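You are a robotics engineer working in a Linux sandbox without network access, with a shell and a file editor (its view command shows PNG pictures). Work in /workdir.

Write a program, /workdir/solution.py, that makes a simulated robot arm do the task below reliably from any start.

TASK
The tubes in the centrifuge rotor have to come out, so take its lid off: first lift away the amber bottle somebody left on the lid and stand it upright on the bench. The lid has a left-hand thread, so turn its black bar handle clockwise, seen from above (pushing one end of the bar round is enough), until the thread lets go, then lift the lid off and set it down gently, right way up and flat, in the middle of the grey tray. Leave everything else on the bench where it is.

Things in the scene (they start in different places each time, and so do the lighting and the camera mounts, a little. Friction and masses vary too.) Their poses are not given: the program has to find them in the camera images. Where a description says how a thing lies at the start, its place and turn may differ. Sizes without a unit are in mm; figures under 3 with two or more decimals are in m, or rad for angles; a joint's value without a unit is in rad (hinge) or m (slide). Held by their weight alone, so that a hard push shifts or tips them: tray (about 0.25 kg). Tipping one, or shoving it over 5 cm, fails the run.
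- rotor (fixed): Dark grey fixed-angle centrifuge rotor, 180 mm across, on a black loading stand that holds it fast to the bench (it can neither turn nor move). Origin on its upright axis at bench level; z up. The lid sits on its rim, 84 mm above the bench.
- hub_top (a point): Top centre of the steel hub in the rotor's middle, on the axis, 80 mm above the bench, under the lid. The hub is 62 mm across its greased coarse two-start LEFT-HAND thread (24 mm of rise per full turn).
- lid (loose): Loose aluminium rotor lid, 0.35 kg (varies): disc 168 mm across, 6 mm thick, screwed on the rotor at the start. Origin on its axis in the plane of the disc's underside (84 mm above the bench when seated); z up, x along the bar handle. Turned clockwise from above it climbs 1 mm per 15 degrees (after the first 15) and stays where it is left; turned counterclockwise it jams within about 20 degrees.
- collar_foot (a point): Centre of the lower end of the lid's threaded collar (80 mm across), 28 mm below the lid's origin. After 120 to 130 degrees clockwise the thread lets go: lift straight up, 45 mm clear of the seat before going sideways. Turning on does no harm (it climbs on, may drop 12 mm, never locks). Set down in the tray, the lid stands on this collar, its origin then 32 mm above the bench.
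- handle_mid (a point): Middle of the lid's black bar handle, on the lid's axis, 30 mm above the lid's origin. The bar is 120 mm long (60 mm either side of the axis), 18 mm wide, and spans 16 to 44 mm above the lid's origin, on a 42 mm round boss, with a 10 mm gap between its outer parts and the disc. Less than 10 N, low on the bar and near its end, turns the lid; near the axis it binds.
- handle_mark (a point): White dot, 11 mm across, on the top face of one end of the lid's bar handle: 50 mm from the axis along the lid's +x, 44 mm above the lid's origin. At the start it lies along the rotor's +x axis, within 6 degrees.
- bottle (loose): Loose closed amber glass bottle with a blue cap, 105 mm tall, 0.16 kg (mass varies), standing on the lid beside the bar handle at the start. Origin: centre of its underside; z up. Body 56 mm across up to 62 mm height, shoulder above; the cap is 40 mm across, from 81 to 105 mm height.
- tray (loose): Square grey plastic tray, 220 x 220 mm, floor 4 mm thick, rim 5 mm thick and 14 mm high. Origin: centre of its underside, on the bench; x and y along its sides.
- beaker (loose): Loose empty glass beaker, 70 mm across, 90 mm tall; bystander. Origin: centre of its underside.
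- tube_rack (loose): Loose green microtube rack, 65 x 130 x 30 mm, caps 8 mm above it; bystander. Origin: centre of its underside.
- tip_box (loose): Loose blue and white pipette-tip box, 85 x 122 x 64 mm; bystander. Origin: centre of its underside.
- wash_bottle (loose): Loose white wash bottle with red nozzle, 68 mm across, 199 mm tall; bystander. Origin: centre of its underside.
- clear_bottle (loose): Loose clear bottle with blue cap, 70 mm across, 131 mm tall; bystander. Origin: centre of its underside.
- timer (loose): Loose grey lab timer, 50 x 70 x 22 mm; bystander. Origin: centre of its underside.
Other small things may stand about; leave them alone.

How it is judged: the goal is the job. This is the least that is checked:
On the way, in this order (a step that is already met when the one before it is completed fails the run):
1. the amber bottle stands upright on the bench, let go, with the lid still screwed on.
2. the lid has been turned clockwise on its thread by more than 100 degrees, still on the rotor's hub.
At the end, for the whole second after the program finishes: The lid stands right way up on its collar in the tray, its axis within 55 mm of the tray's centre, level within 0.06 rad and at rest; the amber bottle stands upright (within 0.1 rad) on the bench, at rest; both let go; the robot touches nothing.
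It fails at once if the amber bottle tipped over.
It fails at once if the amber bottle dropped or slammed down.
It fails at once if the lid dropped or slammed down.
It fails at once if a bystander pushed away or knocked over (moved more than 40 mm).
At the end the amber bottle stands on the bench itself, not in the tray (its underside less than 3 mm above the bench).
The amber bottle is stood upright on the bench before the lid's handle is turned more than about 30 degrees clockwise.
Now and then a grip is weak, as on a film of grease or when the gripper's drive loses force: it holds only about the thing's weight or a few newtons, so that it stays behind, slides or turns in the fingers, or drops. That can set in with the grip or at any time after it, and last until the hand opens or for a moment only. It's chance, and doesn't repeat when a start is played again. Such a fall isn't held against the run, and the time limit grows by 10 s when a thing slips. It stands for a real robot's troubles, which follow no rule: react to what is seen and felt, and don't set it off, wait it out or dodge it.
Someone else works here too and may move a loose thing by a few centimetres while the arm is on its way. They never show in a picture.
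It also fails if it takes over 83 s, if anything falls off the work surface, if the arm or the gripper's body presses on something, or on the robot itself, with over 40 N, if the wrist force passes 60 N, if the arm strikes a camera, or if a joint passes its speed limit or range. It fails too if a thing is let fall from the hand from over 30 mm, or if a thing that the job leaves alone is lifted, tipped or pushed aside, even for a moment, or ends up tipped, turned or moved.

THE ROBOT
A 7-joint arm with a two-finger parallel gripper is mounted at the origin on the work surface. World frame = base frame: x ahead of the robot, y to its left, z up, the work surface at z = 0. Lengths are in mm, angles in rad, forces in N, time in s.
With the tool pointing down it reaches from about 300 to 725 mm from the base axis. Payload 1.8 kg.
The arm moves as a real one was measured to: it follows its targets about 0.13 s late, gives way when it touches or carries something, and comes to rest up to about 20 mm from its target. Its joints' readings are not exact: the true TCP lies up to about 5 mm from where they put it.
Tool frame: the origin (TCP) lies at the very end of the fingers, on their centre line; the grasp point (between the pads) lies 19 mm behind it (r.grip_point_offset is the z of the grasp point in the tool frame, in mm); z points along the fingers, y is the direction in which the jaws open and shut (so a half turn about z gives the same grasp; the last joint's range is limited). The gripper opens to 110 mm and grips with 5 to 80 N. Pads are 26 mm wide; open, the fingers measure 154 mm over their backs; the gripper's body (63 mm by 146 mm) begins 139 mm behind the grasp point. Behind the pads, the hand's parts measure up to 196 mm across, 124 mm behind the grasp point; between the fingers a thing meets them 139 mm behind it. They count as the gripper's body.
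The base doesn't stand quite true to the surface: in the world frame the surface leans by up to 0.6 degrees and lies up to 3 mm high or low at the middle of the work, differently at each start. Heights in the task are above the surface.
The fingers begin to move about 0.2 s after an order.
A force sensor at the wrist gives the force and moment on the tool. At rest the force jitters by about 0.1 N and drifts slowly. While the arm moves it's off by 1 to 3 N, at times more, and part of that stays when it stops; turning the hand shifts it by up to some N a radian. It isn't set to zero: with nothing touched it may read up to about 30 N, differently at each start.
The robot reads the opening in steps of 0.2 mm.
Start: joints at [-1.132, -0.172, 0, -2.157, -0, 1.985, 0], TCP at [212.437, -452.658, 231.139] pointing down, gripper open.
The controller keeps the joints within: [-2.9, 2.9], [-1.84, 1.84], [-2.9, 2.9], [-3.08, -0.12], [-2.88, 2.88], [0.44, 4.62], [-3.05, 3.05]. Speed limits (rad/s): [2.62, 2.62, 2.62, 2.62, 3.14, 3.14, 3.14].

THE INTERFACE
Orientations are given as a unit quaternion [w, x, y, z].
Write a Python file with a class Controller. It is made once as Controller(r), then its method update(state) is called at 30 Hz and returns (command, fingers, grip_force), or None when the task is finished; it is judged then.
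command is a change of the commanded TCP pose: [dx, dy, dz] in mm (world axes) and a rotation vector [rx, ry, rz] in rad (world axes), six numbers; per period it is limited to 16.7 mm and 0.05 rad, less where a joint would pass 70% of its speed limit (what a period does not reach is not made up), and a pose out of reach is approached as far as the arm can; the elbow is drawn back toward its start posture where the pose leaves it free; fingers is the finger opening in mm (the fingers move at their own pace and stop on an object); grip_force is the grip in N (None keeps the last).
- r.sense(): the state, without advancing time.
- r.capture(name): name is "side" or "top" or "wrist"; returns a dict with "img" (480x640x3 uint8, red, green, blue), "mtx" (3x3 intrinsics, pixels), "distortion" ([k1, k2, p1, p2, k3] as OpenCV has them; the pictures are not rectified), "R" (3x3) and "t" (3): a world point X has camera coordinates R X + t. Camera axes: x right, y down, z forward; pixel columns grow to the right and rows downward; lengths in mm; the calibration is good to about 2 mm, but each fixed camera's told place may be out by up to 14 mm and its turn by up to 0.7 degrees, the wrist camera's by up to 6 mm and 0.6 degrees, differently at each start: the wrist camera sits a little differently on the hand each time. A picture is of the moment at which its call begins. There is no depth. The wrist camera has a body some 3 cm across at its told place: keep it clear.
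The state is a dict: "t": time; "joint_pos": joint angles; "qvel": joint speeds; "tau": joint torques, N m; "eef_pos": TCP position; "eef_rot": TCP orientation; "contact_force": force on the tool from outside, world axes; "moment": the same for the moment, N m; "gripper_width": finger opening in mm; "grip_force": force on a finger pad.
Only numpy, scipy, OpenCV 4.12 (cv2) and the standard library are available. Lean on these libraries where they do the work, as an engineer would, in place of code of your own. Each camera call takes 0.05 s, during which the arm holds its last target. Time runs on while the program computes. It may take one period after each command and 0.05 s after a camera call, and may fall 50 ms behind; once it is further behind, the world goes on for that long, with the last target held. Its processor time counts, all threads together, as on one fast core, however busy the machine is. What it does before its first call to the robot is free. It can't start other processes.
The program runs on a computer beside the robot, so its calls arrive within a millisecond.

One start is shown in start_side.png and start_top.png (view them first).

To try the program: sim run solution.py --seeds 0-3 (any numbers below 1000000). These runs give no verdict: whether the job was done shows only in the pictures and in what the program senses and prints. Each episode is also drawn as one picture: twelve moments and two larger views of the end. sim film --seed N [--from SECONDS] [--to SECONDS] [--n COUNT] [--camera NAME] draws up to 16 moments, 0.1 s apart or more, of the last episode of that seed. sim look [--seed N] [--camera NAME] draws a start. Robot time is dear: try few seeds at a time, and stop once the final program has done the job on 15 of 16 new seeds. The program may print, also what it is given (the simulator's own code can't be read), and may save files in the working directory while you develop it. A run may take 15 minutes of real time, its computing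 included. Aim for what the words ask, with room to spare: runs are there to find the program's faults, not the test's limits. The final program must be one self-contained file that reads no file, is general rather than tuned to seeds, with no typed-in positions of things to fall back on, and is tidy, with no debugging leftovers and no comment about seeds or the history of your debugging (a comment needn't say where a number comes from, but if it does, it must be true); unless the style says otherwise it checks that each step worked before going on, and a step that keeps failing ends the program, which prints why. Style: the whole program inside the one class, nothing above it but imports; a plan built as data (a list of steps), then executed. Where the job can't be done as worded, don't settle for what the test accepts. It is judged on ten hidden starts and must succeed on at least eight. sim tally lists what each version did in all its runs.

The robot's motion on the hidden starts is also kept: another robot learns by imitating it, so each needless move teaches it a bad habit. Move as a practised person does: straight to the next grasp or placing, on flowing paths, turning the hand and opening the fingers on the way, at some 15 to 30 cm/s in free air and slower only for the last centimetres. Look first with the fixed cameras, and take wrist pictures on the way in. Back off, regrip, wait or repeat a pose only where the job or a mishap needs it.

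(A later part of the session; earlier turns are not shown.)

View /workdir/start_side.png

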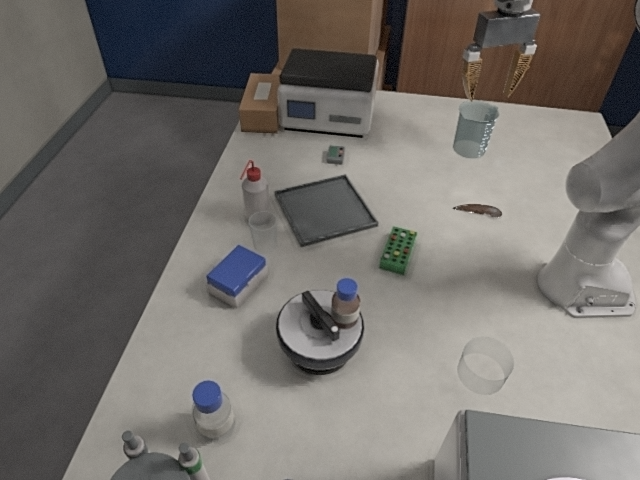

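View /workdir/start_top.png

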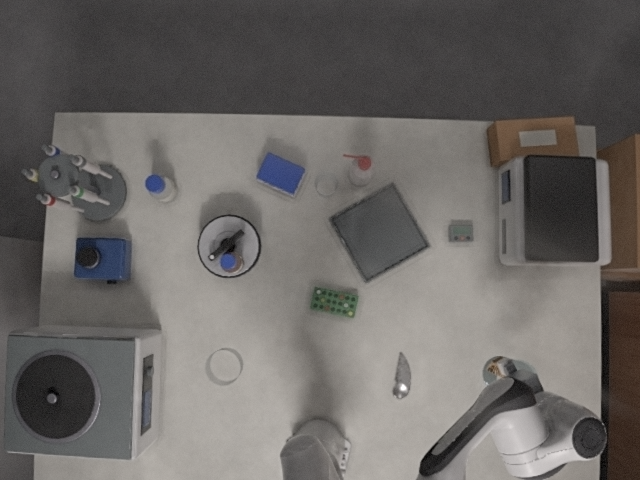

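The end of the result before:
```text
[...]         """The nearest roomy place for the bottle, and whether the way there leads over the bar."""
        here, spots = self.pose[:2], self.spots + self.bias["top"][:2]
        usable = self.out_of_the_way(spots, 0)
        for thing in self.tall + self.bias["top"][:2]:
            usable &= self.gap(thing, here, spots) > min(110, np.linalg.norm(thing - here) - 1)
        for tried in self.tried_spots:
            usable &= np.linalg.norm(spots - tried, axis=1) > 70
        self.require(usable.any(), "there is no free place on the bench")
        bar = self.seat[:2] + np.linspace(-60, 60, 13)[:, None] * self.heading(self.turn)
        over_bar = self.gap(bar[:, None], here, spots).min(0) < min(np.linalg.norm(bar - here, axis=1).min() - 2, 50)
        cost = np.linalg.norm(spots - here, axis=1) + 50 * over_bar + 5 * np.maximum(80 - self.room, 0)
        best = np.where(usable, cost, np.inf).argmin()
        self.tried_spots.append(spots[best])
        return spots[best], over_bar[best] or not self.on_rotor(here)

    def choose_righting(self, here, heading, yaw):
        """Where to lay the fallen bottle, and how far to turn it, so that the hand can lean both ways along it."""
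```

```bash
cd /workdir && wc -l solution.py && sed -n 1,470p solution.py
```

```bash
cd /workdir && sed -n 470,900p solution.py
```

```text
939 solution.py
from collections import deque
from itertools import product

import cv2
import numpy as np
from scipy import ndimage, optimize
from scipy.spatial.transform import Rotation


class Controller:
    """Stands the amber bottle on the bench, unscrews the rotor's lid and sets it down in the tray.

    Lengths are in mm, angles in rad. A pose is [x, y, z, yaw, pitch, roll] of the TCP, with the tool
    pointing down at zero pitch and roll. Steps are generators that yield once per control period.
    """

    # The things. Heights on the lid count from its origin.
    SEAT, DISC_TOP, BAR_TOP, COLLAR, DISC_RADIUS, BAR_WIDTH = 84, 6, 44, 28, 84, 18
    BOTTLE_HEIGHT, BODY_WIDTH, CAP_WIDTH, TRAY_FLOOR = 105, 56, 40, 4
    BAR = np.array([(60, -9), (60, 9), (-60, 9), (-60, -9), (60, -9)])      # its outline
    DOT = np.array([50, 0, BAR_TOP])
    RISE = 24 / (2 * np.pi)             # of the thread, per rad
    UNSCREW = np.radians(145)           # the thread lets go by 130 degrees

    # The grasps.
    CAP_DEPTH, BAR_DEPTH = 25, 20       # fingertips below the top of the cap and of the bar
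    BODY_GRASP = 42                     # where a fallen bottle is held, from its underside
    CAP_OPENING, BODY_OPENING, BAR_OPENING = 72, 84, 50
    CAP_GRIP, BAR_GRIP = 35, 70

    # The motion.
    SPEED, ACCEL, CREEP = 260, 650, 28
    DELAY, LAG, INERTIA = 0.055, 0.13, 0.012        # the arm's response, in s, s and s^2
    SMOOTHING = 15                      # of the reference, in rad/s
    SCALE = np.array([1, 1, 1, 220, 420, 420])      # weighs turning against travel
    WRIST_RANGE = 2.83                  # of the last joint, less a margin
    TRIES = 6

    class Mishap(Exception):
        """A step did not work out."""

    def __init__(self, r):
        cv2.setNumThreads(1)
        self.r = r
        # Each step: its name, its action, when it is called for, and the step to go back to if it fails.
        self.plan = [
            ("survey the bench", self.survey, lambda: True, "survey the bench"),
            ("find the bottle", self.search_bottle, lambda: self.lost or self.fallen is not None, "find the bottle"),
            ("right the fallen bottle", self.right_bottle, lambda: self.fallen is not None, "find the bottle"),
            ("grasp the bottle", self.grasp_bottle, lambda: not (self.held or self.bottle_placed), "find the bottle"),
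            ("stand the bottle on the bench", self.park_bottle, lambda: self.held, "find the bottle"),
            ("find the lid", self.search_lid, lambda: self.lost, "find the lid"),
            ("grasp the lid", self.grasp_lid, lambda: not (self.held or self.lid_placed), "find the lid"),
            ("unscrew the lid", self.unscrew_lid, lambda: self.held and self.turn_left > 0.12, "find the lid"),
            ("set the lid in the tray", self.park_lid, lambda: self.held, "find the lid"),
            ("withdraw and check the lid", self.withdraw, lambda: True, "find the lid"),
        ]
        self.job = self.execute()
        self.held = None                # the fingers' opening on the thing they hold
        self.fallen = None              # grasp point and heading of the bottle, if it lies on its side
        self.lost = self.bottle_placed = self.lid_placed = False
        self.pad_forces = deque(maxlen=4)

        self.now, self.looked = 0, -np.inf
        self.fingers, self.grip = 110, self.CAP_GRIP
        self.ref, self.sent = np.zeros(6), None         # where the hand should be; the arm's target
        self.trim, self.error, self.velocity = np.zeros((3, 6))
        self.tare = None                # while set, the hand yields to forces that differ from it
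        self.mount = np.zeros(4)        # the wrist camera's shift and roll from its told place
        self.bias = {"top": np.zeros(3), "side": np.zeros(3)}       # the fixed cameras' shifts

    def update(self, state):
        self.dt = 0
        self.read(state)
        self.pad_forces.append(state["grip_force"])
        if self.sent is None:
            self.ref, self.smooth, self.sent = np.tile(self.pose, (3, 1))
        try:
            next(self.job)
        except StopIteration:
            return None
        return self.servo(), self.fingers, self.grip

    def execute(self):
        names = [step[0] for step in self.plan]
        failures = dict.fromkeys(names, 0)
        index = 0
        while index < len(self.plan):
            name, action, called_for, fallback = self.plan[index]
            index += 1
            if not called_for():
                continue
            try:
                yield from action()
                print(f"{self.now:5.1f} s  done: {name}")
            except self.Mishap as why:
                print(f"{self.now:5.1f} s  could not {name}: {why}")
                failures[name] += 1
                if failures[name] == self.TRIES:
                    print(f"Giving up: '{name}' failed {self.TRIES} times.")
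                    return
                self.lost, index = not self.held, names.index(fallback)
                self.stay()
                yield

    # ---------------------------------------------------------------- steps

    def survey(self):
        self.calibrate_wrist(self.look("wrist"))
        top, side = self.look("top"), self.look("side")
        score, axis = self.find_rotor(top, (500, 0, self.SEAT), (250, 500), 3)
        self.require(score > 0.4, "the rotor is not in sight")
        self.seat = np.r_[axis, self.SEAT]
        self.lid, self.turn, self.tilt = self.seat.copy(), self.find_bar(top, self.seat)[1], np.zeros(2)
        self.free_turn = self.turn - self.UNSCREW
        over_lid = self.seat + self.up(self.DISC_TOP + self.BOTTLE_HEIGHT)
        cap = self.find_cap(top, over_lid, 90)
        self.cap = over_lid if cap is None else cap     # if it does not show, the wrist camera looks for it there
        score, self.tray, self.tray_turn = self.find_tray(top, (500, 0), (250, 500), np.radians(range(0, 90, 5)), 5)
        self.require(score > 0.5, "the tray is not in sight")
        self.track_tray(top)
        self.bias["side"][:2] = self.tray - self.find_tray(side, self.tray, 60, [self.tray_turn], 2)[1]
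        self.spots, self.room = self.find_room(top)
        self.tall, self.lost = self.find_tall(top), False
        yield

    def search_bottle(self):
        def locate(cam):
            self.fallen = None
            for support in (self.SEAT + self.DISC_TOP, 0):
                cap = self.find_cap(cam, np.r_[self.pose[:2], self.floor + support + self.BOTTLE_HEIGHT], 300)
                if cap is not None and self.on_rotor(cap) == (support > 0):
                    self.cap = cap
                    return cap
            if self.pose[2] > self.floor + 220:
                self.fallen = self.find_fallen(cam)
                return None if self.fallen is None else self.fallen[:3]

        yield from self.search(locate, self.CAP_OPENING)
        self.track_tray(self.look("side"))
        self.bottle_placed = self.fallen is None and self.out_of_the_way(self.cap[:2], -30)

    def right_bottle(self):
        """Grasps the lying bottle with the hand leaning toward its cap, and swings the hand a quarter turn."""
        def holding(point, yaw, pitch):
            return np.r_[point + self.r.grip_point_offset * np.r_[np.sin(pitch) * self.heading(yaw), np.cos(pitch)],
                         yaw, pitch, 0]

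        point, heading = self.fallen[:3] + self.up(4), self.fallen[3]
        yaw = self.hand_yaw(heading, point)
        lean = np.pi / 4 * np.cos(yaw - heading)
        spot, swing = self.choose_righting(point[:2], heading, yaw)
        in_place = np.array_equal(spot, point[:2])
        grasp = holding(point, yaw, lean * in_place)
        yield from self.swoop(lambda: grasp, self.BODY_WIDTH, self.BODY_OPENING)
        if not in_place:
            yield from self.close(self.BODY_WIDTH, self.CAP_GRIP)
            point, yaw = np.r_[spot, self.floor + self.BODY_WIDTH / 2 + 4], yaw + swing
            end, height = holding(point, yaw, 0), self.seat[2] + self.BAR_TOP + 30
            yield from self.carry([self.level(grasp, height), self.level(end, height), end], [(40, 50), (60, 50)], 2.5)
            yield from self.release(self.BODY_OPENING)
            yield from self.move([holding(point, yaw, lean)])
            yield from self.wait(lambda: np.abs((self.pose - self.ref) * self.SCALE).max() < 3, 1.0)
        yield from self.close(self.BODY_WIDTH, 2 * self.CAP_GRIP)
        standing = np.r_[spot, self.floor + self.BODY_GRASP]
        yield from self.carry([holding(point + self.up(45), yaw, lean), holding(standing + self.up(45), yaw, -lean),
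                               holding(standing, yaw, -lean)], [(15, 30), (30, 15)], 2.5, doubt=18)
        yield from self.release(self.BODY_OPENING)
        self.cap = np.r_[spot, self.floor + self.BOTTLE_HEIGHT]
        yield from self.move([holding(standing + self.up(110), yaw, -lean), self.at(self.cap + self.up(70), yaw)], [(40, 40)])
        self.fallen, self.cap = None, self.find_cap(self.look("wrist"), self.cap, 30)
        self.require(self.cap is not None, "it is not seen standing where it was let go")
        self.bottle_placed = self.out_of_the_way(self.cap[:2], -30)

    def grasp_bottle(self):
        on_lid = self.on_rotor(self.cap)

        def locate(cam):
            if on_lid and self.track_seat(cam):
                self.cap[2] = self.seat[2] + self.DISC_TOP + self.BOTTLE_HEIGHT
            cap = self.find_cap(cam, self.cap, 80)
            self.cap = self.cap if cap is None else cap
            return cap is not None

        away = self.cap - self.seat
        yaw = self.bar_yaw() if on_lid else self.hand_yaw(np.arctan2(away[1], away[0]), self.cap)
        yield from self.swoop(lambda: self.at(self.cap - self.up(self.CAP_DEPTH), yaw), self.CAP_DEPTH,
                              self.CAP_OPENING, locate)
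        yield from self.close(self.CAP_WIDTH, self.CAP_GRIP)
        self.hang = self.pose[2] - (self.cap[2] - self.BOTTLE_HEIGHT)
        self.rim, self.tried_spots = self.cap_rim(), []

    def park_bottle(self):
        spot, over_bar = self.choose_spot()
        start = self.ref.copy()
        end = self.at([*spot, self.floor + self.hang], self.easy_yaw(spot))
        height = self.seat[2] + self.hang + (self.BAR_TOP + 25 if over_bar else self.DISC_TOP + 36)

        def slid():
            return np.nan_to_num(self.cap_rim() - self.rim)

        yield from self.carry([self.level(start, height), self.level(end, height), end], [(15, 30), (70, 70)], 2.5, slid)
        yield from self.release(self.CAP_OPENING)
        self.cap = self.find_cap(self.look("wrist"), np.r_[self.pose[:2], self.floor + self.BOTTLE_HEIGHT], 15)
        self.require(self.cap is not None, "it is not seen standing where it was let go")
        self.bottle_placed = True

    def search_lid(self):
        def locate(cam):
            if self.track_lid(cam, 0.68) or (self.pose[2] > self.floor + 220 and self.find_lid(cam)):
                return self.lid

        yield from self.search(locate, self.BAR_OPENING)
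        self.track_tray(self.look("side"))
        self.lid_placed = self.lid_in_tray()

    def grasp_lid(self):
        across = self.bar_yaw() - self.turn

        def goal():
            lean = Rotation.from_rotvec([*self.tilt, 0])
            hand = lean if np.linalg.norm(self.tilt) > 0.08 else Rotation.identity()
            yaw = self.turn + across
            angles = (hand * Rotation.from_euler("z", yaw)).as_euler("ZYX")
            return np.r_[self.lid + lean.apply(self.up(self.BAR_TOP - self.BAR_DEPTH)),
                         yaw + self.wrap(angles[0] - yaw), angles[1:]]

        yield from self.swoop(goal, self.BAR_DEPTH, self.BAR_OPENING, self.track_lid)
        yield from self.close(self.BAR_WIDTH, self.BAR_GRIP, yielding=True)
        self.hang = self.BAR_TOP - self.BAR_DEPTH - (goal()[2] - self.pose[2])

    def unscrew_lid(self):
        lead, angle = self.turn - self.pose[3], self.turn_left
        for _ in self.glide([self.ref + [0, 0, self.RISE * angle, -angle, 0, 0]], speed=280):
            self.lid, self.turn = self.pose[:3] - self.up(self.hang), self.pose[3] + lead
            if self.width > self.held + 4:
                yield from self.release(self.BAR_OPENING)
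                raise self.Mishap("the bar turned in the fingers")
            yield
        yield from self.wait(lambda: self.pose[3] + lead < self.free_turn + 0.1, 1.5)
        self.turn = self.pose[3] + lead
        if self.turn_left > 0.1 or self.weak:
            yield from self.release(self.BAR_OPENING)
            raise self.Mishap("the grip went weak" if self.turn_left <= 0.1 else "the lid does not turn far enough")

    def park_lid(self):
        self.track_tray(self.look("top"))
        self.stay()
        start, lead, unloaded = self.ref.copy(), self.turn - self.pose[3], self.force[2]
        end = self.at([*self.tray, self.floor + self.TRAY_FLOOR + self.COLLAR + self.hang], self.easy_yaw(self.tray))
        height = max(self.seat[2] + 66 + self.hang, start[2] + 45)
        over = [self.at([*start[:2], height], start[3]), self.level(end, self.seat[2] + 56 + self.hang)]
        via = [over[0] + share * (over[1] - over[0]) + [*side, 0, 0, 0, 0] for share, side in self.detour(start[:2])]

        def slid():
            cam = self.look("wrist")
            score, origin, _, _ = self.fit_lid(cam, cam["tcp"] - self.up(self.hang + 5), self.turn, np.zeros(2), (8, 3))
            return cam["tcp"][2] - self.hang - origin[2] if score > 0.5 else 0

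        def watch(left):
            self.turn = self.pose[3] + lead
            if self.pose[2] < start[2] + 15 and self.on_rotor(self.pose) and self.force[2] < unloaded - 20:
                self.free_turn = self.turn - np.pi / 4
                self.held = None
                raise self.Mishap("the thread still holds")
            if not self.on_rotor(self.pose):
                self.free_turn = np.inf
            if 25 < left < 330 and self.due(0.28):
                self.track_tray(self.look("side" if left > 100 else "wrist"))
                self.shift[:2] = self.tray - end[:2]

        yield from self.carry([over[0], *via, over[1], end], [(18, 50), *[(60, 60)] * len(via), (100, 70)], 4.5, slid, watch)
        yield from self.release(self.BAR_OPENING)
        self.lid, self.tilt = np.r_[self.pose[:2], self.floor + self.TRAY_FLOOR + self.COLLAR], np.zeros(2)

    def withdraw(self):
        yield from self.move([self.level(self.ref, max(self.ref[2], self.lid[2] + self.BAR_TOP + 60))])
        cam = self.look("wrist")
        self.require(self.track_lid(cam), "it is not seen where it was let go")
        self.track_tray(cam)
        self.lid_placed = self.lid_in_tray()
        self.require(self.lid_placed, "it does not stand flat in the middle of the tray")
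        print(f"The lid stands {np.linalg.norm(self.lid[:2] - self.tray):.0f} mm from the tray's centre.")

    # ---------------------------------------------------------------- skills

    def search(self, locate, opening):
        """Opens the hand and looks, from higher up if need be, until locate() finds the thing at rest."""
        self.fingers, self.held = opening, None
        yield from self.wait(lambda: self.width > opening - 12, 1.0)
        for height in (0, 250, 360):
            if self.floor + height > self.ref[2]:
                yield from self.move([self.at([*self.ref[:2], self.floor + height], self.ref[3])])
            place = locate(self.look("wrist"))
            for _ in range(8 * (place is not None)):
                yield from self.wait(lambda: self.due(0.25), 0.3)
                before, place = place, locate(self.look("wrist"))
                if place is None:
                    break
                if np.linalg.norm(place - before) < 2.5:
                    self.lost = False
                    return
            self.fingers = 110 if height or self.pose[2] > self.floor + 150 else opening
        raise self.Mishap("it is not in sight, or not in a pose it can be grasped in")

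    def swoop(self, goal, depth, opening, locate=None):
        """Flies to the grasp pose goal(), which locate() refines from wrist pictures on the way in."""
        first, start = goal(), self.ref.copy()
        approach = Rotation.from_euler("ZYX", first[3:]).apply(self.up(1))
        above = first + np.r_[approach * max(depth + 55, self.floor + 170 - first[2]), 0, 0, 0]
        distance = np.linalg.norm((first - start)[:2])
        seen, halted = distance < 8 and abs(first[3] - start[3]) < 0.5, 0
        if seen:
            path, blends = [first], []
        elif distance < 40:
            above -= np.r_[approach * 25, 0, 0, 0]
            path, blends = [self.level(start, max(start[2], above[2])), above, first], [(10, 10), (30, 20)]
        elif start[2] < self.floor + 200:
            path, blends = [self.level(start, above[2] - 5), above, first], [(45, 70), (90, 45)]
        else:
            path, blends = [above + np.r_[approach * 15, 0, 0, 0], first], [(130, 60)]
        seen, free = seen or locate is None, self.force
        for left in self.glide(path, blends, finish=(15, 70)):
            if left > depth + 40:
                free = self.force
            if np.linalg.norm(self.force - free) > 12:
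                self.stay()
                yield from self.move([self.ref + [0, 0, 40, 0, 0, 0]])
                raise self.Mishap("the fingers met something on the way in")
            if left < 300 and self.pose[2] > self.floor + self.BOTTLE_HEIGHT + 10:
                self.fingers = opening
            if locate and depth - 10 < left < 180 and self.due(0.25):
                seen = locate(self.look("wrist")) or seen
                self.shift = goal() - first
            astray = np.linalg.norm((self.shift - self.shifted + self.error)[:2])
            self.halt = left < depth + 25 and (not seen or astray > 7 + 0.4 * max(left - depth, 0))
            halted += self.dt * self.halt
            self.require(halted < 2, "the hand does not get above it" if seen else "the wrist camera does not find it")
            yield
        yield from self.wait(lambda: (np.abs(self.pose - goal())[:3] < [3.5, 3.5, 6]).all(), 1.0)

    def close(self, size, grip, yielding=False):
        self.fingers, self.grip, self.firm = 0, grip, 0.5 * grip
        yield from self.wait(lambda: self.width < size + 20, 1.0)
        if yielding:
            self.tare = self.force.copy()
        yield from self.wait(lambda: self.width < size + 2 and not self.weak, 0.6)
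        yield
        self.require(abs(self.width - size) < 6, f"the fingers closed to {self.width:.0f} mm")
        self.require(not self.weak, "the grip is weak")
        self.held = self.width

    def carry(self, path, blends, touch, slid=lambda: 0, watch=None, doubt=9):
        """Carries the held thing along the path and lowers it until its support takes the weight.

        slid() tells from a wrist picture how far the thing has slid in the fingers. If it slides or the
        grip fails as it is lifted, it is put back for a fresh grip. The support is felt for, as a rise in
        force of touch, from doubt above the path's end to as far below it.
        """
        start, end = self.ref.copy(), path[-1]
        loads, lift_checked, descent_checked = deque(maxlen=14), False, False
        for left in self.glide(path[:-1] + [end - [0, 0, doubt, 0, 0, 0]], blends,
                               begin=(20, 75), finish=(2 * doubt, self.CREEP)):
            if self.width < self.held - 7:
                self.held = None
                raise self.Mishap("it slipped from the fingers")
            just_lifted = self.pose[2] > start[2] + 7 and not lift_checked
            lift_checked |= just_lifted
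            overhead = left > 100 and np.linalg.norm((self.ref - start)[:2]) < 10
            if (overhead and self.weak) or (just_lifted and slid() > 4):
                why = "the grip went weak" if self.weak else "it slides in the fingers"
                yield from self.put_back(start, touch)
                raise self.Mishap(why)
            if self.weak:
                self.grip = 80
            if left < 100 and (not descent_checked or self.weak and self.due(0.25)):
                descent_checked, self.shift[2] = True, np.clip(slid() - 2, 0, 25)
            if watch:
                watch(left)
            loads.append(self.force[2])
            height = self.pose[2] - end[2] - self.shift[2]
            if left < 100 and self.pressed(loads, touch if height < doubt else 9):
                self.stay()
                self.require(height < 28, "it met something on the way down")
                return
            yield

    def put_back(self, pose, touch):
        """Lowers the held thing to where it was taken from, and leaves the fingers to be opened."""
        self.stay()
        loads = deque(maxlen=14)
        for _ in self.glide([pose], speed=60):
            loads.append(self.force[2])
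            if self.pressed(loads, 2 * touch) or self.width < self.held - 7:
                break
            yield
        self.held = None

    def release(self, opening):
        size, self.fingers, self.held = self.held, opening, None
        yield from self.wait(lambda: self.width > size + 18, 1.5)
        self.require(self.width > size + 18, "the fingers do not open")

    @property
    def weak(self):
        """Whether the pads have pressed with much less than they should for the last few periods."""
        return max(self.pad_forces) < self.firm

    @staticmethod
    def pressed(loads, force):
        """Whether the last two upward forces stand out from those before."""
        return len(loads) > 3 and min(loads[-1], loads[-2]) > np.median(loads) + force

    # ---------------------------------------------------------------- choices

    @property
    def floor(self):
        return self.seat[2] - self.SEAT

    @property
    def turn_left(self):
        return max(self.turn - self.free_turn, 0)

    def on_rotor(self, place):
        return np.linalg.norm(place[:2] - self.seat[:2]) < 90

    def lid_in_tray(self):
        return np.linalg.norm(self.lid[:2] - self.tray) < 30 and np.linalg.norm(self.tilt) < 0.08

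    def hand_yaw(self, heading, place, spare=0):
        """The nearest yaw along or against a heading that leaves the last joint a spare clockwise turn."""
        yaws = heading + np.pi * np.arange(-5, 6)
        joint = np.arctan2(place[1], place[0]) - yaws
        excess = np.maximum(np.maximum(-joint, joint + spare) - self.WRIST_RANGE, 0)
        swing = np.abs(yaws - self.ref[3])
        return yaws[np.argmin(1000 * excess + swing + 70 * (swing > 0.6))]

    def bar_yaw(self):
        return self.hand_yaw(self.turn, self.lid, self.turn_left)

    def easy_yaw(self, place):
        """The present yaw, or the nearest that the last joint allows at that place."""
        bearing = np.arctan2(place[1], place[0])
        return np.clip(self.ref[3], bearing - self.WRIST_RANGE, bearing + self.WRIST_RANGE)

    def out_of_the_way(self, spots, margin):
        """Whether a bottle there is clear of the rotor, the tray and the lid's way between them."""
        along = self.heading(self.tray_turn + np.array([0, np.pi / 2]))
        return ((np.linalg.norm(spots - self.seat[:2], axis=-1) > 165 + margin)
                & (np.abs((spots - self.tray) @ along.T).max(-1) > 200 + margin)
                & (self.gap(spots, self.seat[:2], self.tray) > 125 + margin))

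    def choose_spot(self):
        """The nearest roomy place for the bottle, and whether the way there leads over the bar."""
        here, spots = self.pose[:2], self.spots + self.bias["top"][:2]
        usable = self.out_of_the_way(spots, 0)
        for thing in self.tall + self.bias["top"][:2]:
            usable &= self.gap(thing, here, spots) > min(110, np.linalg.norm(thing - here) - 1)
        for tried in self.tried_spots:
            usable &= np.linalg.norm(spots - tried, axis=1) > 70
        self.require(usable.any(), "there is no free place on the bench")
        bar = self.seat[:2] + np.linspace(-60, 60, 13)[:, None] * self.heading(self.turn)
        over_bar = self.gap(bar[:, None], here, spots).min(0) < min(np.linalg.norm(bar - here, axis=1).min() - 2, 50)
        cost = np.linalg.norm(spots - here, axis=1) + 50 * over_bar + 5 * np.maximum(80 - self.room, 0)
        best = np.where(usable, cost, np.inf).argmin()
        self.tried_spots.append(spots[best])
        return spots[best], over_bar[best] or not self.on_rotor(here)

    def choose_righting(self, here, heading, yaw):
        """Where to lay the fallen bottle, and how far to turn it, so that the hand can lean both ways along it."""
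```

```text
        """Where to lay the fallen bottle, and how far to turn it, so that the hand can lean both ways along it."""
        spots = self.spots + self.bias["top"][:2]
        roomy = self.out_of_the_way(spots, 0) & (self.room > 60)
        self.require(roomy.any(), "there is no free place on the bench")
        spots, swings = np.r_[[here], spots[roomy]][:, None], np.radians(range(-180, 181, 10))
        along = self.heading(heading + swings)
        ends = spots + 320 * along, spots - 320 * along
        spare = [self.gap(self.seat[:2], *ends) - 150, *(self.gap(thing, *ends) - 130 for thing in self.tall)]
        bearing = np.arctan2(spots[..., 1], spots[..., 0])
        for end in ends:        # about where the wrist is while the hand leans
            joint = bearing + 1.8 * (np.arctan2(end[..., 1], end[..., 0]) - bearing) - yaw - swings
            spare += [170 - np.abs(np.linalg.norm(end, axis=2) - 550), 450 - np.abs(end[..., 1]), 200 * (2.7 - np.abs(joint))]
        cost = np.linalg.norm(spots - here, axis=2) + 100 * np.abs(swings) + 20 * np.maximum(-np.array(spare), 0).sum(0)
        cost[0] += np.where((swings == 0) & self.out_of_the_way(here, -50), -200, np.inf)
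        best, swing = np.unravel_index(cost.argmin(), cost.shape)
        return spots[best, 0], swings[swing]

    def detour(self, start):
        """Waypoints (share of the way, step aside) that keep the lid off tall things on its way to the tray."""
        things = np.r_[self.tall + self.bias["top"][:2], [self.cap[:2]]]
        wanted = np.r_[np.full(len(self.tall), self.DISC_RADIUS + 55), 90]
        for place in (start, self.tray):
            wanted = np.minimum(wanted, np.linalg.norm(things - place, axis=1) - 3)
        run = self.tray - start
        aside = run[::-1] * [-1, 1] / (np.linalg.norm(run) + 1e-9)

        def cost(step):
            way = start + np.outer([0, 0.3, 0.7, 1], run) + np.outer([0, step, step, 0], aside)
            return abs(step) + 20 * np.maximum(wanted - self.gap(things[:, None], way[:-1], way[1:]).min(1), 0).sum()

        step = min(range(-120, 121, 20), key=cost)
        return [(share, step * aside) for share in (0.3, 0.7) if step]

    # ---------------------------------------------------------------- motion

    def read(self, state):
        self.dt = min(self.dt + state["t"] - self.now, 0.1)
        self.state, self.now = state, state["t"]
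        self.hand = Rotation.from_quat(state["eef_rot"], scalar_first=True)
        angles = (self.hand * Rotation.from_rotvec([np.pi, 0, 0])).as_euler("ZYX")
        self.pose = np.r_[state["eef_pos"], self.ref[3:] + self.wrap(angles - self.ref[3:])]
        self.force, self.width = np.array(state["contact_force"]), state["gripper_width"]

    def servo(self):
        """The command that keeps the arm on the smoothed reference in spite of its lag, friction and sag."""
        dt, rate = max(self.dt, 1 / 30), self.SMOOTHING
        behind, fade = self.smooth - self.ref, np.exp(-rate * dt)
        surge = (self.velocity + rate * behind) * dt
        velocity = (self.velocity - rate * surge) * fade
        lead = self.LAG * velocity + self.INERTIA * (velocity - self.velocity) / dt
        self.smooth, self.velocity = self.ref + (behind + surge) * fade, velocity

        error = self.smooth - self.DELAY * velocity - self.pose
        push, drift = 0.45 * error + 0.04 * (error - self.error) / dt, 4.2 * error
        self.error = error
        if self.tare is not None:
            load = self.force - self.tare
            push[:3] = drift[4:] = 0
            drift[:3] = 3 * (load - np.clip(load, -1.5, 1.5))
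        limit = np.array([30, 30, 30, 0.15, 0.08, 0.08])
        self.trim = np.clip(self.trim + drift * min(dt, 0.05), -limit, limit)

        step = self.smooth + lead + self.trim + push - self.sent
        step /= max(1, np.linalg.norm(step[:3]) / 16, np.linalg.norm(step[3:]) / 0.048)
        before, after = Rotation.from_euler("ZYX", [self.sent[3:], (self.sent + step)[3:]])
        self.sent = self.sent + step
        return np.r_[step[:3], (after * before.inv()).as_rotvec()]

    def stay(self):
        """Stops yielding or travelling: the reference takes over from about where the hand is."""
        if self.tare is not None:
            self.trim[:3] = self.sent[:3] - self.pose[:3]
            self.tare = None
        self.smooth[:3], self.error[:3], self.velocity[2] = self.pose[:3], 0, 0
        self.ref = self.smooth + self.velocity / self.SMOOTHING

    def glide(self, path, blends=(), speed=SPEED, begin=(0, 0), finish=(0, 0)):
        """Moves the reference along a path with rounded corners, yielding the length that is left.

        blends: how far before and after each corner it is rounded. begin, finish: the length and speed
        of a slow start and end. The caller may displace the path by self.shift, or stop on it by self.halt.
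        """
        corners = np.array([self.ref, *path]) * self.SCALE
        legs = np.diff(corners, axis=0)
        lengths = np.linalg.norm(legs, axis=1) + 1e-9
        room = np.r_[1, np.full(max(len(legs) - 2, 0), 0.5), 1]
        u = np.linspace(0, 1, 40)[:, None]
        points = [corners[:1]]
        for i, (before, after) in enumerate(blends):
            points.append(corners[i + 1] - (1 - u) ** 2 * legs[i] * min(before / lengths[i], room[i])
                          + u ** 2 * legs[i + 1] * min(after / lengths[i + 1], room[i + 1]))
        points = np.vstack(points + [corners[-1:]])
        moves = np.diff(points, axis=0)
        along = np.r_[0, np.maximum(np.linalg.norm(moves[:, :3], axis=1), np.linalg.norm(moves[:, 3:], axis=1)).cumsum()]
        total = along[-1] + 1e-6
        grid = np.linspace(0, total, int(total / 3) + 3)
        points = np.array([np.interp(grid, along, axis) for axis in points.T])
        bend = np.linalg.norm(np.gradient(np.gradient(points[:3], grid, axis=1), grid, axis=1), axis=0)
        allowed = np.minimum(speed, np.sqrt(self.ACCEL / (bend + 1e-9)))
        allowed[grid < begin[0]], allowed[grid > total - finish[0]] = begin[1], finish[1]
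        allowed[-1] = 10
        braking = 1.4 * self.ACCEL * grid
        allowed = np.sqrt(np.minimum.accumulate((allowed ** 2 + braking)[::-1])[::-1] - braking)

        self.shift, self.shifted, self.halt = np.zeros(6), np.zeros(6), False
        done = pace = 0
        while done < total:
            yield total - done
            wanted = 0 if self.halt else np.interp(done + pace * self.dt / 2, grid, allowed)
            pace += np.clip(wanted - pace, -2 * self.ACCEL * self.dt, self.ACCEL * self.dt)
            done += pace * self.dt
            rate = 7 * (self.shift - self.shifted)
            self.shifted += self.dt * rate / max(1, np.linalg.norm(rate * self.SCALE) / 100)
            self.ref = np.array([np.interp(done, grid, axis) for axis in points]) / self.SCALE + self.shifted
        self.ref += self.shift - self.shifted

    def move(self, path, blends=()):
        for _ in self.glide(path, blends):
            yield

    def wait(self, condition, timeout):
        deadline = self.now + timeout
        while not condition() and self.now < deadline:
            yield

    # ---------------------------------------------------------------- vision

    def due(self, interval):
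        return self.now - self.looked >= interval

    def look(self, name):
        """A picture, with the camera's corrected place and a mask of what the fingers leave in view."""
        self.read(self.r.sense())
        self.looked = self.now
        cam = {key: np.asarray(value) for key, value in self.r.capture(name).items()}
        cam["eye"] = -cam["R"].T @ cam["t"]
        cam["grey"] = cv2.log(cv2.cvtColor(cam["img"], cv2.COLOR_RGB2GRAY).astype(np.float32) + 10)
        cam["clear"] = np.ones(cam["grey"].shape, np.uint8)
        if name == "wrist":
            cam.update(hand=self.hand, tcp=self.pose[:3], width=self.width)
            cam = self.remount(cam, self.mount)
            for side in (-1, 1):
                finger = [(x, side * (self.width / 2 + y), z) for x in (-15, 15)
                          for y, z in ((-1.5, 1), (4, 1), (28, -65), (48, -125), (-1.5, -125))]
                pixels = self.project(cam, cam["tcp"] + self.hand.apply(finger))
                cv2.fillConvexPoly(cam["clear"], cv2.convexHull(pixels.astype(np.int32)), 0)
        else:
            cam["eye"] = cam["eye"] + self.bias[name]
        self.read(self.r.sense())
        return cam

    @staticmethod
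    def remount(cam, mount):
        roll = Rotation.from_rotvec([0, 0, mount[3]]).as_matrix()
        return dict(cam, eye=cam["eye"] + cam["hand"].apply(mount[:3]), R=roll @ cam["R"])

    def calibrate_wrist(self, cam):
        """Finds how the wrist camera really sits from where the fingertips' corners show."""
        blue = cv2.log(cv2.GaussianBlur(cam["img"][..., 2].astype(np.float32), (0, 0), 0.8) + 10)
        shape = self.outline(2 * np.array([(-30, 12.5), (0, 0), (3, 52), (-17, 87)]), 10)     # pixels from the corner
        tips = cam["tcp"] + cam["hand"].apply([(13.1, side * (cam["width"] / 2 + 0.5), 0) for side in (-1, 1)])
        seen = []
        for guess, flip in zip(self.project(cam, tips), (1, -1)):
            patch = cv2.getRectSubPix(blue, (215, 215), tuple(guess))[:, ::flip]
            score, at, _ = self.match(cv2.resize(patch, None, fx=2, fy=2, interpolation=cv2.INTER_CUBIC), [shape])
            self.require(score > 0.3, "the fingertips are not in sight")
            seen.append(guess + (at - 214.5) / 2 * [flip, 1])
        self.mount += optimize.least_squares(lambda mount: (self.project(self.remount(cam, mount), tips) - seen).ravel(),
                                             np.zeros(4), x_scale=[1, 1, 1, 0.01]).x

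    def find_rotor(self, cam, centre, half, res):
        """Score and axis of the dark ring that the rotor's rim makes round the lid."""
        view, corner = self.plan_view(cam, cam["grey"], centre, np.add(half, 95), res)
        ring = self.heading(np.linspace(0, 2 * np.pi, 40, endpoint=False))
        shape = np.r_[91 * ring, 83 * ring] / res, np.r_[ring, -ring]
        score, at, _ = self.match(cv2.GaussianBlur(view, (0, 0), 0.7), [shape])
        return score, corner + at * res

    def find_tray(self, cam, centre, half, turns, res):
        """Score, centre and turn of the tray's outline."""
        (view, corner), (clear, _) = (self.plan_view(cam, cam[key], [*centre, self.floor + 12], np.add(half, 156), res)
                                      for key in ("grey", "clear"))
        square = np.pi / 4 + np.arange(5) * np.pi / 2
        shapes = [self.outline(110 * np.sqrt(2) / res * self.heading(turn + square), 8) for turn in turns]
        score, at, index = self.match(cv2.GaussianBlur(view, (0, 0), 0.8), shapes, clear == 0)
        return score, corner + at * res, turns[index]

    def track_tray(self, cam):
        score, centre, turn = self.find_tray(cam, self.tray, 70, self.tray_turn + np.radians(range(-15, 16, 3)), 3)
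        if score > 0.35:
            self.tray, self.tray_turn = centre, turn

    def track_seat(self, cam):
        """Measures the screwed-on lid in a wrist picture, and ties the fixed cameras' frame to it."""
        score, axis = self.find_rotor(cam, self.seat + self.up(3), 45, 2)
        self.lid = np.r_[axis, self.seat[2]]
        if score < 0.3 or not self.track_lid(cam):
            self.lid = self.seat.copy()
            return False
        moved = self.lid - self.seat
        self.bias = {name: bias + moved for name, bias in self.bias.items()}
        self.tray = self.tray + moved[:2]
        self.seat, self.free_turn = self.lid.copy(), self.turn - self.UNSCREW
        return True

    def track_lid(self, cam, least=0.45):
        score, *pose = self.fit_lid(cam, self.lid, self.turn, self.tilt)
        if score > least:
            self.lid, self.turn, self.tilt = pose
        return score > least

    def find_lid(self, cam):
        """Looks for the lid anywhere under the hand: first for its bar, then for its height and lean."""
        turns = np.radians(range(0, 360, 6))
        bar, facing = self.outline(self.BAR, 4)
        ring = self.heading(np.arange(40) * np.pi / 20)
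        shapes = [(np.r_[bar, 5 * ring[::5] + self.DOT[:2]] @ spin.T / 2.5, np.r_[facing, -ring[::5]] @ spin.T)
                  for spin in Rotation.from_euler("z", turns).as_matrix()[:, :2, :2]]
        matches = []
        for z in self.floor + np.array([75, 110, 145]):
            (view, corner), (clear, _) = (self.plan_view(cam, cam[key], [*self.pose[:2], z], 230, 2.5)
                                          for key in ("grey", "clear"))
            score, at, index = self.match(cv2.GaussianBlur(view, (0, 0), 0.8), shapes, clear == 0)
            matches.append((score, np.r_[corner + 2.5 * at, z], turns[index]))
        score, top, turn = max(matches, key=lambda match: match[0])
        if score < 0.35:
            return False

        leans = np.arange(-4, 5) * 0.12
        guesses = np.array(list(product(self.floor + np.arange(50, 190, 12), np.radians([-8, -4, 0, 4, 8]), leans, leans)))
        guesses[:, 1] += turn
        frames = Rotation.from_rotvec(guesses[:, 2:] @ np.eye(2, 3)) * Rotation.from_euler("z", guesses[:, 1])
        origins = cam["eye"] + np.outer((guesses[:, 0] - cam["eye"][2]) / (top - cam["eye"])[2], top - cam["eye"])
        origins -= frames.apply(self.up(self.BAR_TOP))
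        model = np.r_[np.c_[self.DISC_RADIUS * ring, np.full(len(ring), self.DISC_TOP)],
                      np.c_[bar, np.full(len(bar), self.BAR_TOP)]]
        pixels = self.project(cam, origins[:, None] + model @ frames.as_matrix().transpose(0, 2, 1))
        edges = np.tanh(ndimage.gaussian_gradient_magnitude(cam["grey"], 2.5) / 0.06) * cam["clear"]
        support = cv2.remap(edges, pixels.reshape(len(guesses), -1, 2).astype(np.float32), None, cv2.INTER_LINEAR).sum(1)
        score, origin, turn, tilt = max((self.fit_lid(cam, origins[i], guesses[i, 1] + end, guesses[i, 2:], (6, 4, 3))
                                         for i in np.argsort(-support)[:5] for end in (0, np.pi)), key=lambda fit: fit[0])
        if score > 0.65:
            self.lid, self.turn, self.tilt = origin, self.turn + self.wrap(turn - self.turn), tilt
        return score > 0.65

    def fit_lid(self, cam, origin, turn, tilt, ranges=(6, 3)):
        """Fits the edges of the disc, bar and dot to the picture: share matched, origin, turn and tilt."""
        def frame(p):
            return cv2.Rodrigues(np.r_[p[4:], 0])[0] @ cv2.Rodrigues(np.r_[0, 0, p[3]])[0]

        pose = np.r_[origin, turn, tilt]
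        eye = (cam["eye"] - origin) @ frame(pose)
        rim, dot = (self.heading(np.linspace(0, 2 * np.pi, n, endpoint=False)) for n in (72, 12))
        bar, facing = self.outline(self.BAR, 12)
        keep = np.where(facing[:, 0] == 0, np.abs(bar[:, 0]) > 24, np.abs(bar[:, 1]) < 5)
        bar, facing = bar[keep], facing[keep]
        flank_shows = ((eye[:2] - bar) * facing).sum(1) > 0
        points = np.r_[np.c_[self.DISC_RADIUS * rim, np.full(72, self.DISC_TOP)],
                       np.c_[5.5 * dot, np.zeros(12)] + self.DOT,
                       np.c_[bar, np.where(flank_shows, 18, self.BAR_TOP - 2)]]
        normals = np.c_[np.r_[rim, dot, facing], np.zeros(len(points))]
        seated = np.linalg.norm(origin[:2] - self.seat[:2]) < 45
        outside = np.r_[np.full(72, -1 if seated else 0), np.full(12, -1), np.ones(len(bar))]     # brighter or darker
        pixel = np.linalg.norm(cam["eye"] - origin) / cam["mtx"][0, 0]
        for reach in ranges:
            steps = np.arange(-reach - 1, reach + 1.1, 0.5)
            lines = (points[:, None] + steps[:, None] * normals[:, None]) @ frame(pose).T + pose[:3]
            lines = self.project(cam, lines).reshape(len(points), -1, 2).astype(np.float32)
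            slope = ndimage.gaussian_filter1d(cv2.remap(cam["grey"], lines, None, cv2.INTER_LINEAR), 1.3, order=1)
            slope = np.where(outside[:, None] == 0, np.abs(slope), outside[:, None] * slope)[:, 2:-2]
            shown = cv2.remap(cam["clear"], lines, None, cv2.INTER_NEAREST).all(1)
            found = shown & (slope.max(1) > 0.012)
            if found.sum() < 45:
                return 0, origin, turn, tilt
            edges = lines[found, slope[found].argmax(1) + 2]
            across = lines[found, -1] - lines[found, 0]
            across /= np.linalg.norm(across, axis=1, keepdims=True)
            fit = optimize.least_squares(
                lambda p: np.r_[((self.project(cam, points[found] @ frame(p).T + p[:3]) - edges) * across).sum(1) * pixel,
                                40 * p[4:]],
                pose, loss="cauchy", f_scale=0.7, x_scale=[1, 1, 1, 0.01, 0.01, 0.01], max_nfev=8)
            pose = fit.x
        found[found] = np.abs(fit.fun[:-2]) < 1
        shares = found[:72].sum() / max(shown[:72].sum(), 50), found[72:].sum() / max(shown[72:].sum(), 24)
        return np.sqrt(np.prod(shares)), pose[:3], pose[3], pose[4:]

    def find_bar(self, cam, origin):
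        """Score and heading of the white dot on the black bar of a lid at that origin."""
        view, _ = self.plan_view(cam, cam["grey"], origin + self.up(self.BAR_TOP), 70, 0.5)
        turns = np.radians(np.arange(0, 360, 0.5))
        circle = np.exp(1j * np.arange(12) * np.pi / 6)

        def shade(spots):
            at = (2 * np.asarray(spots) * np.exp(1j * turns)[:, None] + 140 + 140j).astype(np.complex64)
            return cv2.remap(view, at.real.copy(), at.imag.copy(), cv2.INTER_LINEAR).mean(1)

        bar = [complex(x, y) for x in (-55, -47, -39, -31, 31, 39) for y in (-5, 0, 5)]
        scores = 2 * shade(50 + np.r_[0, 4 * circle]) - shade(50 + 7 * circle) - shade(bar)
        return scores.max(), turns[scores.argmax()]

    def cap_rim(self):
        """The depth in the hand at which the far rim of the held cap's top shows, or nan."""
        cam = self.look("wrist")
        depths = np.arange(-45, 10, 0.5)
        lines = [(-self.CAP_WIDTH / 2, y, z) for y in (-3, 0, 3) for z in depths]
        pixels = self.project(cam, cam["tcp"] + cam["hand"].apply(lines)).reshape(3, -1, 2).astype(np.float32)
        rise = ndimage.gaussian_filter1d(cv2.remap(self.tint(cam, 2), pixels, None, cv2.INTER_LINEAR).mean(0), 2, order=1)
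        return depths[rise.argmax()] if rise.max() > 0.01 else np.nan

    def find_cap(self, cam, guess, reach):
        """The centre of the top of an upright blue cap near the guess and at its height, or None."""
        tint = self.tint(cam, 2)
        _, labels, stats, centres = cv2.connectedComponentsWithStats((tint > 0.1).astype(np.uint8))
        pixel = np.linalg.norm(cam["eye"] - guess) / cam["mtx"][0, 0]
        near = np.linalg.norm(self.cast(cam, centres, guess[2]) - guess[:2], axis=1) < reach
        area = stats[:, cv2.CC_STAT_AREA] * pixel ** 2
        best, cap = 0.6, None
        for label in np.flatnonzero(near & (area > 400) & (area < 3000)):
            blob = labels == label
            blob &= tint > 0.55 * np.percentile(tint[blob], 70)
            rim = max(cv2.findContours(blob.astype(np.uint8), cv2.RETR_EXTERNAL, cv2.CHAIN_APPROX_NONE)[0], key=len)[:, 0]
            rim = rim[cam["clear"][rim[:, 1], rim[:, 0]] > 0]
            if len(rim) * pixel < 60:
                continue
            rim = rim[::len(rim) // 80 + 1]
            upper, lower = self.cast(cam, rim, guess[2]), self.cast(cam, rim, guess[2] - 14)
            fit = optimize.least_squares(lambda c: self.gap(c[:2], upper, lower) - c[2], [*upper.mean(0), 20],
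                                         loss="soft_l1", f_scale=pixel)
            score = (np.abs(fit.fun) < 1.2 + pixel).mean()
            if score > best and abs(fit.x[2] - 19.3) < 1.8 + pixel:
                best, cap = score, np.r_[fit.x[:2], guess[2]]
        return cap

    def find_fallen(self, cam):
        """Grasp point and heading (toward the cap) of the bottle lying on its side, or None."""
        colours = np.dstack([np.clip(self.tint(cam, channel) / 0.07 - 0.7, 0, 1) * cam["clear"] for channel in (0, 2)])

        def best_match(centre, half, headings, res):
            view, corner = self.plan_view(cam, colours, centre, half + 76, res)
            offsets = np.dstack(np.meshgrid(*[np.arange(-76, 77, res)] * 2))
            matches = []
            for heading in headings:
                along = offsets @ self.heading(heading) + self.BODY_GRASP
                inside = np.abs(offsets @ self.heading(heading + np.pi / 2)) < np.interp(
                    along, [-1, 0, 62, 80, 105, 106], [0, 28, 28, 19, 20, 0])
                amber = inside & ((along < 14) | (along > 48)) & (along < 81)       # the label leaves a gap
                model = np.dstack([amber, inside & (along >= 81)]).astype(np.float32)
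                _, score, _, at = cv2.minMaxLoc(cv2.matchTemplate(view, 1.25 * model - 0.25, cv2.TM_CCORR))
                matches.append((score / model.sum(), np.r_[corner + res * np.array(at) + 76, centre[2]], heading))
            return max(matches, key=lambda match: match[0])

        found = []
        for support in (0, self.SEAT + self.DISC_TOP):
            centre = [*self.pose[:2], self.floor + support + self.BODY_WIDTH / 2]
            _, point, heading = best_match(centre, 240, np.radians(range(0, 360, 12)), 4)
            if self.on_rotor(point) == (support > 0):
                found.append(best_match(point, 8, heading + np.radians(range(-8, 9, 2)), 1))
        score, point, heading = max(found, key=lambda match: match[0], default=(0, 0, 0))
        return np.r_[point, heading] if score > 0.55 else None

    def find_room(self, cam):
        """Places on the bench in comfortable reach, and how far each is from anything with an edge."""
        detail = np.abs(cv2.GaussianBlur(cam["grey"], (0, 0), 0.9) - cv2.GaussianBlur(cam["grey"], (0, 0), 2))
        view, corner = self.plan_view(cam, detail, (450, 0, 0), (400, 600), 4)
        _, labels, stats, _ = cv2.connectedComponentsWithStats((view > 3.2 * np.median(view)).astype(np.uint8))
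        empty = (labels == 0) | (stats[labels, cv2.CC_STAT_AREA] < 5)
        room = 4 * cv2.distanceTransform(empty.astype(np.uint8), cv2.DIST_L2, 5)[::2, ::2]
        spots = corner + 8 * np.dstack(np.indices(room.shape)[::-1])
        reach = np.linalg.norm(spots, axis=2)
        usable = (room > 45) & (reach > 340) & (reach < 670) & (np.abs(spots[..., 1]) < 0.85 * spots[..., 0])
        return spots[usable], room[usable]

    def find_tall(self, cam):
        """Where the wash bottle and the clear bottle stand, told by their red and blue caps."""
        places = []
        for channel, height in ((0, 170), (2, 131)):
            mask = (self.tint(cam, channel) > 0.11).astype(np.uint8)
            count, labels, stats, _ = cv2.connectedComponentsWithStats(mask)
            area = stats[:, cv2.CC_STAT_AREA] * ((cam["eye"][2] - height) / cam["mtx"][0, 0]) ** 2
            depth = cv2.distanceTransform(mask, cv2.DIST_L2, 3)
            for label in np.flatnonzero((area > 500) & (area < 4000)):
                places.append(self.cast(cam, cv2.minMaxLoc(depth, (labels == label).astype(np.uint8))[3], height)[0])
        return np.reshape([place for place in places if not self.on_rotor(place)], (-1, 2))

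    @staticmethod
    def tint(cam, channel):
        """How far one colour channel stands above the other two."""
        planes = list(cv2.split(cv2.GaussianBlur(cam["img"], (0, 0), 0.7).astype(np.float32)))
        main = planes.pop(channel)
        return (main - np.maximum(*planes)) / (main + 20)

    @staticmethod
    def project(cam, points):
        return cv2.projectPoints(np.reshape(points, (-1, 3)) - cam["eye"], cv2.Rodrigues(cam["R"])[0], np.zeros(3),
                                 cam["mtx"], cam["distortion"])[0][:, 0]

    @staticmethod
    def cast(cam, pixels, z):
        """Where the pixels' rays meet the level z."""
        flat = cv2.undistortPoints(np.asarray(pixels, float).reshape(-1, 1, 2), cam["mtx"], cam["distortion"])[:, 0]
        rays = np.c_[flat, np.ones(len(flat))] @ cam["R"]
        return cam["eye"][:2] + rays[:, :2] / rays[:, 2:] * (z - cam["eye"][2])

    @staticmethod
    def plan_view(cam, image, centre, half, res):
        """The image laid on the level of centre (columns along x, rows along y), and its first pixel's place."""
        size = (2 * np.ceil(np.broadcast_to(half, 2) / res) + 1).astype(int)
        corner = np.array(centre, float) - [*(res * (size // 2)), 0]
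        to_camera = cam["R"] @ np.c_[[res, 0, 0], [0, res, 0], corner - cam["eye"]]
        maps = cv2.initUndistortRectifyMap(cam["mtx"], cam["distortion"], np.linalg.inv(to_camera), np.eye(3),
                                           size.tolist(), cv2.CV_32FC1)
        return cv2.remap(image, *maps, cv2.INTER_LINEAR, borderMode=cv2.BORDER_REPLICATE), corner[:2]

    @staticmethod
    def outline(corners, count):
        """Points along the sides of a dark polygon, and their outward normals."""
        sides = np.diff(corners, axis=0)
        share = (np.arange(count)[:, None] + 0.5) / count
        normals = sides[:, ::-1] * [1, -1] / np.linalg.norm(sides, axis=1, keepdims=True)
        return (corners[:-1, None] + share * sides[:, None]).reshape(-1, 2), np.repeat(normals, count, 0)

    @staticmethod
    def match(view, shapes, hidden=False):
        """Score (up to 1), pixel and index of the outline whose normals best agree with the view's edges."""
        gx, gy = cv2.Sobel(view, -1, 1, 0, scale=1 / 8), cv2.Sobel(view, -1, 0, 1, scale=1 / 8)
        strength = np.where(hidden, np.inf, cv2.magnitude(gx, gy) + 0.03)
        gx, gy = gx / strength, gy / strength
        results = []
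        for index, (offsets, normals) in enumerate(shapes):
            offsets = np.round(offsets).astype(int)
            border = np.abs(offsets).max()
```

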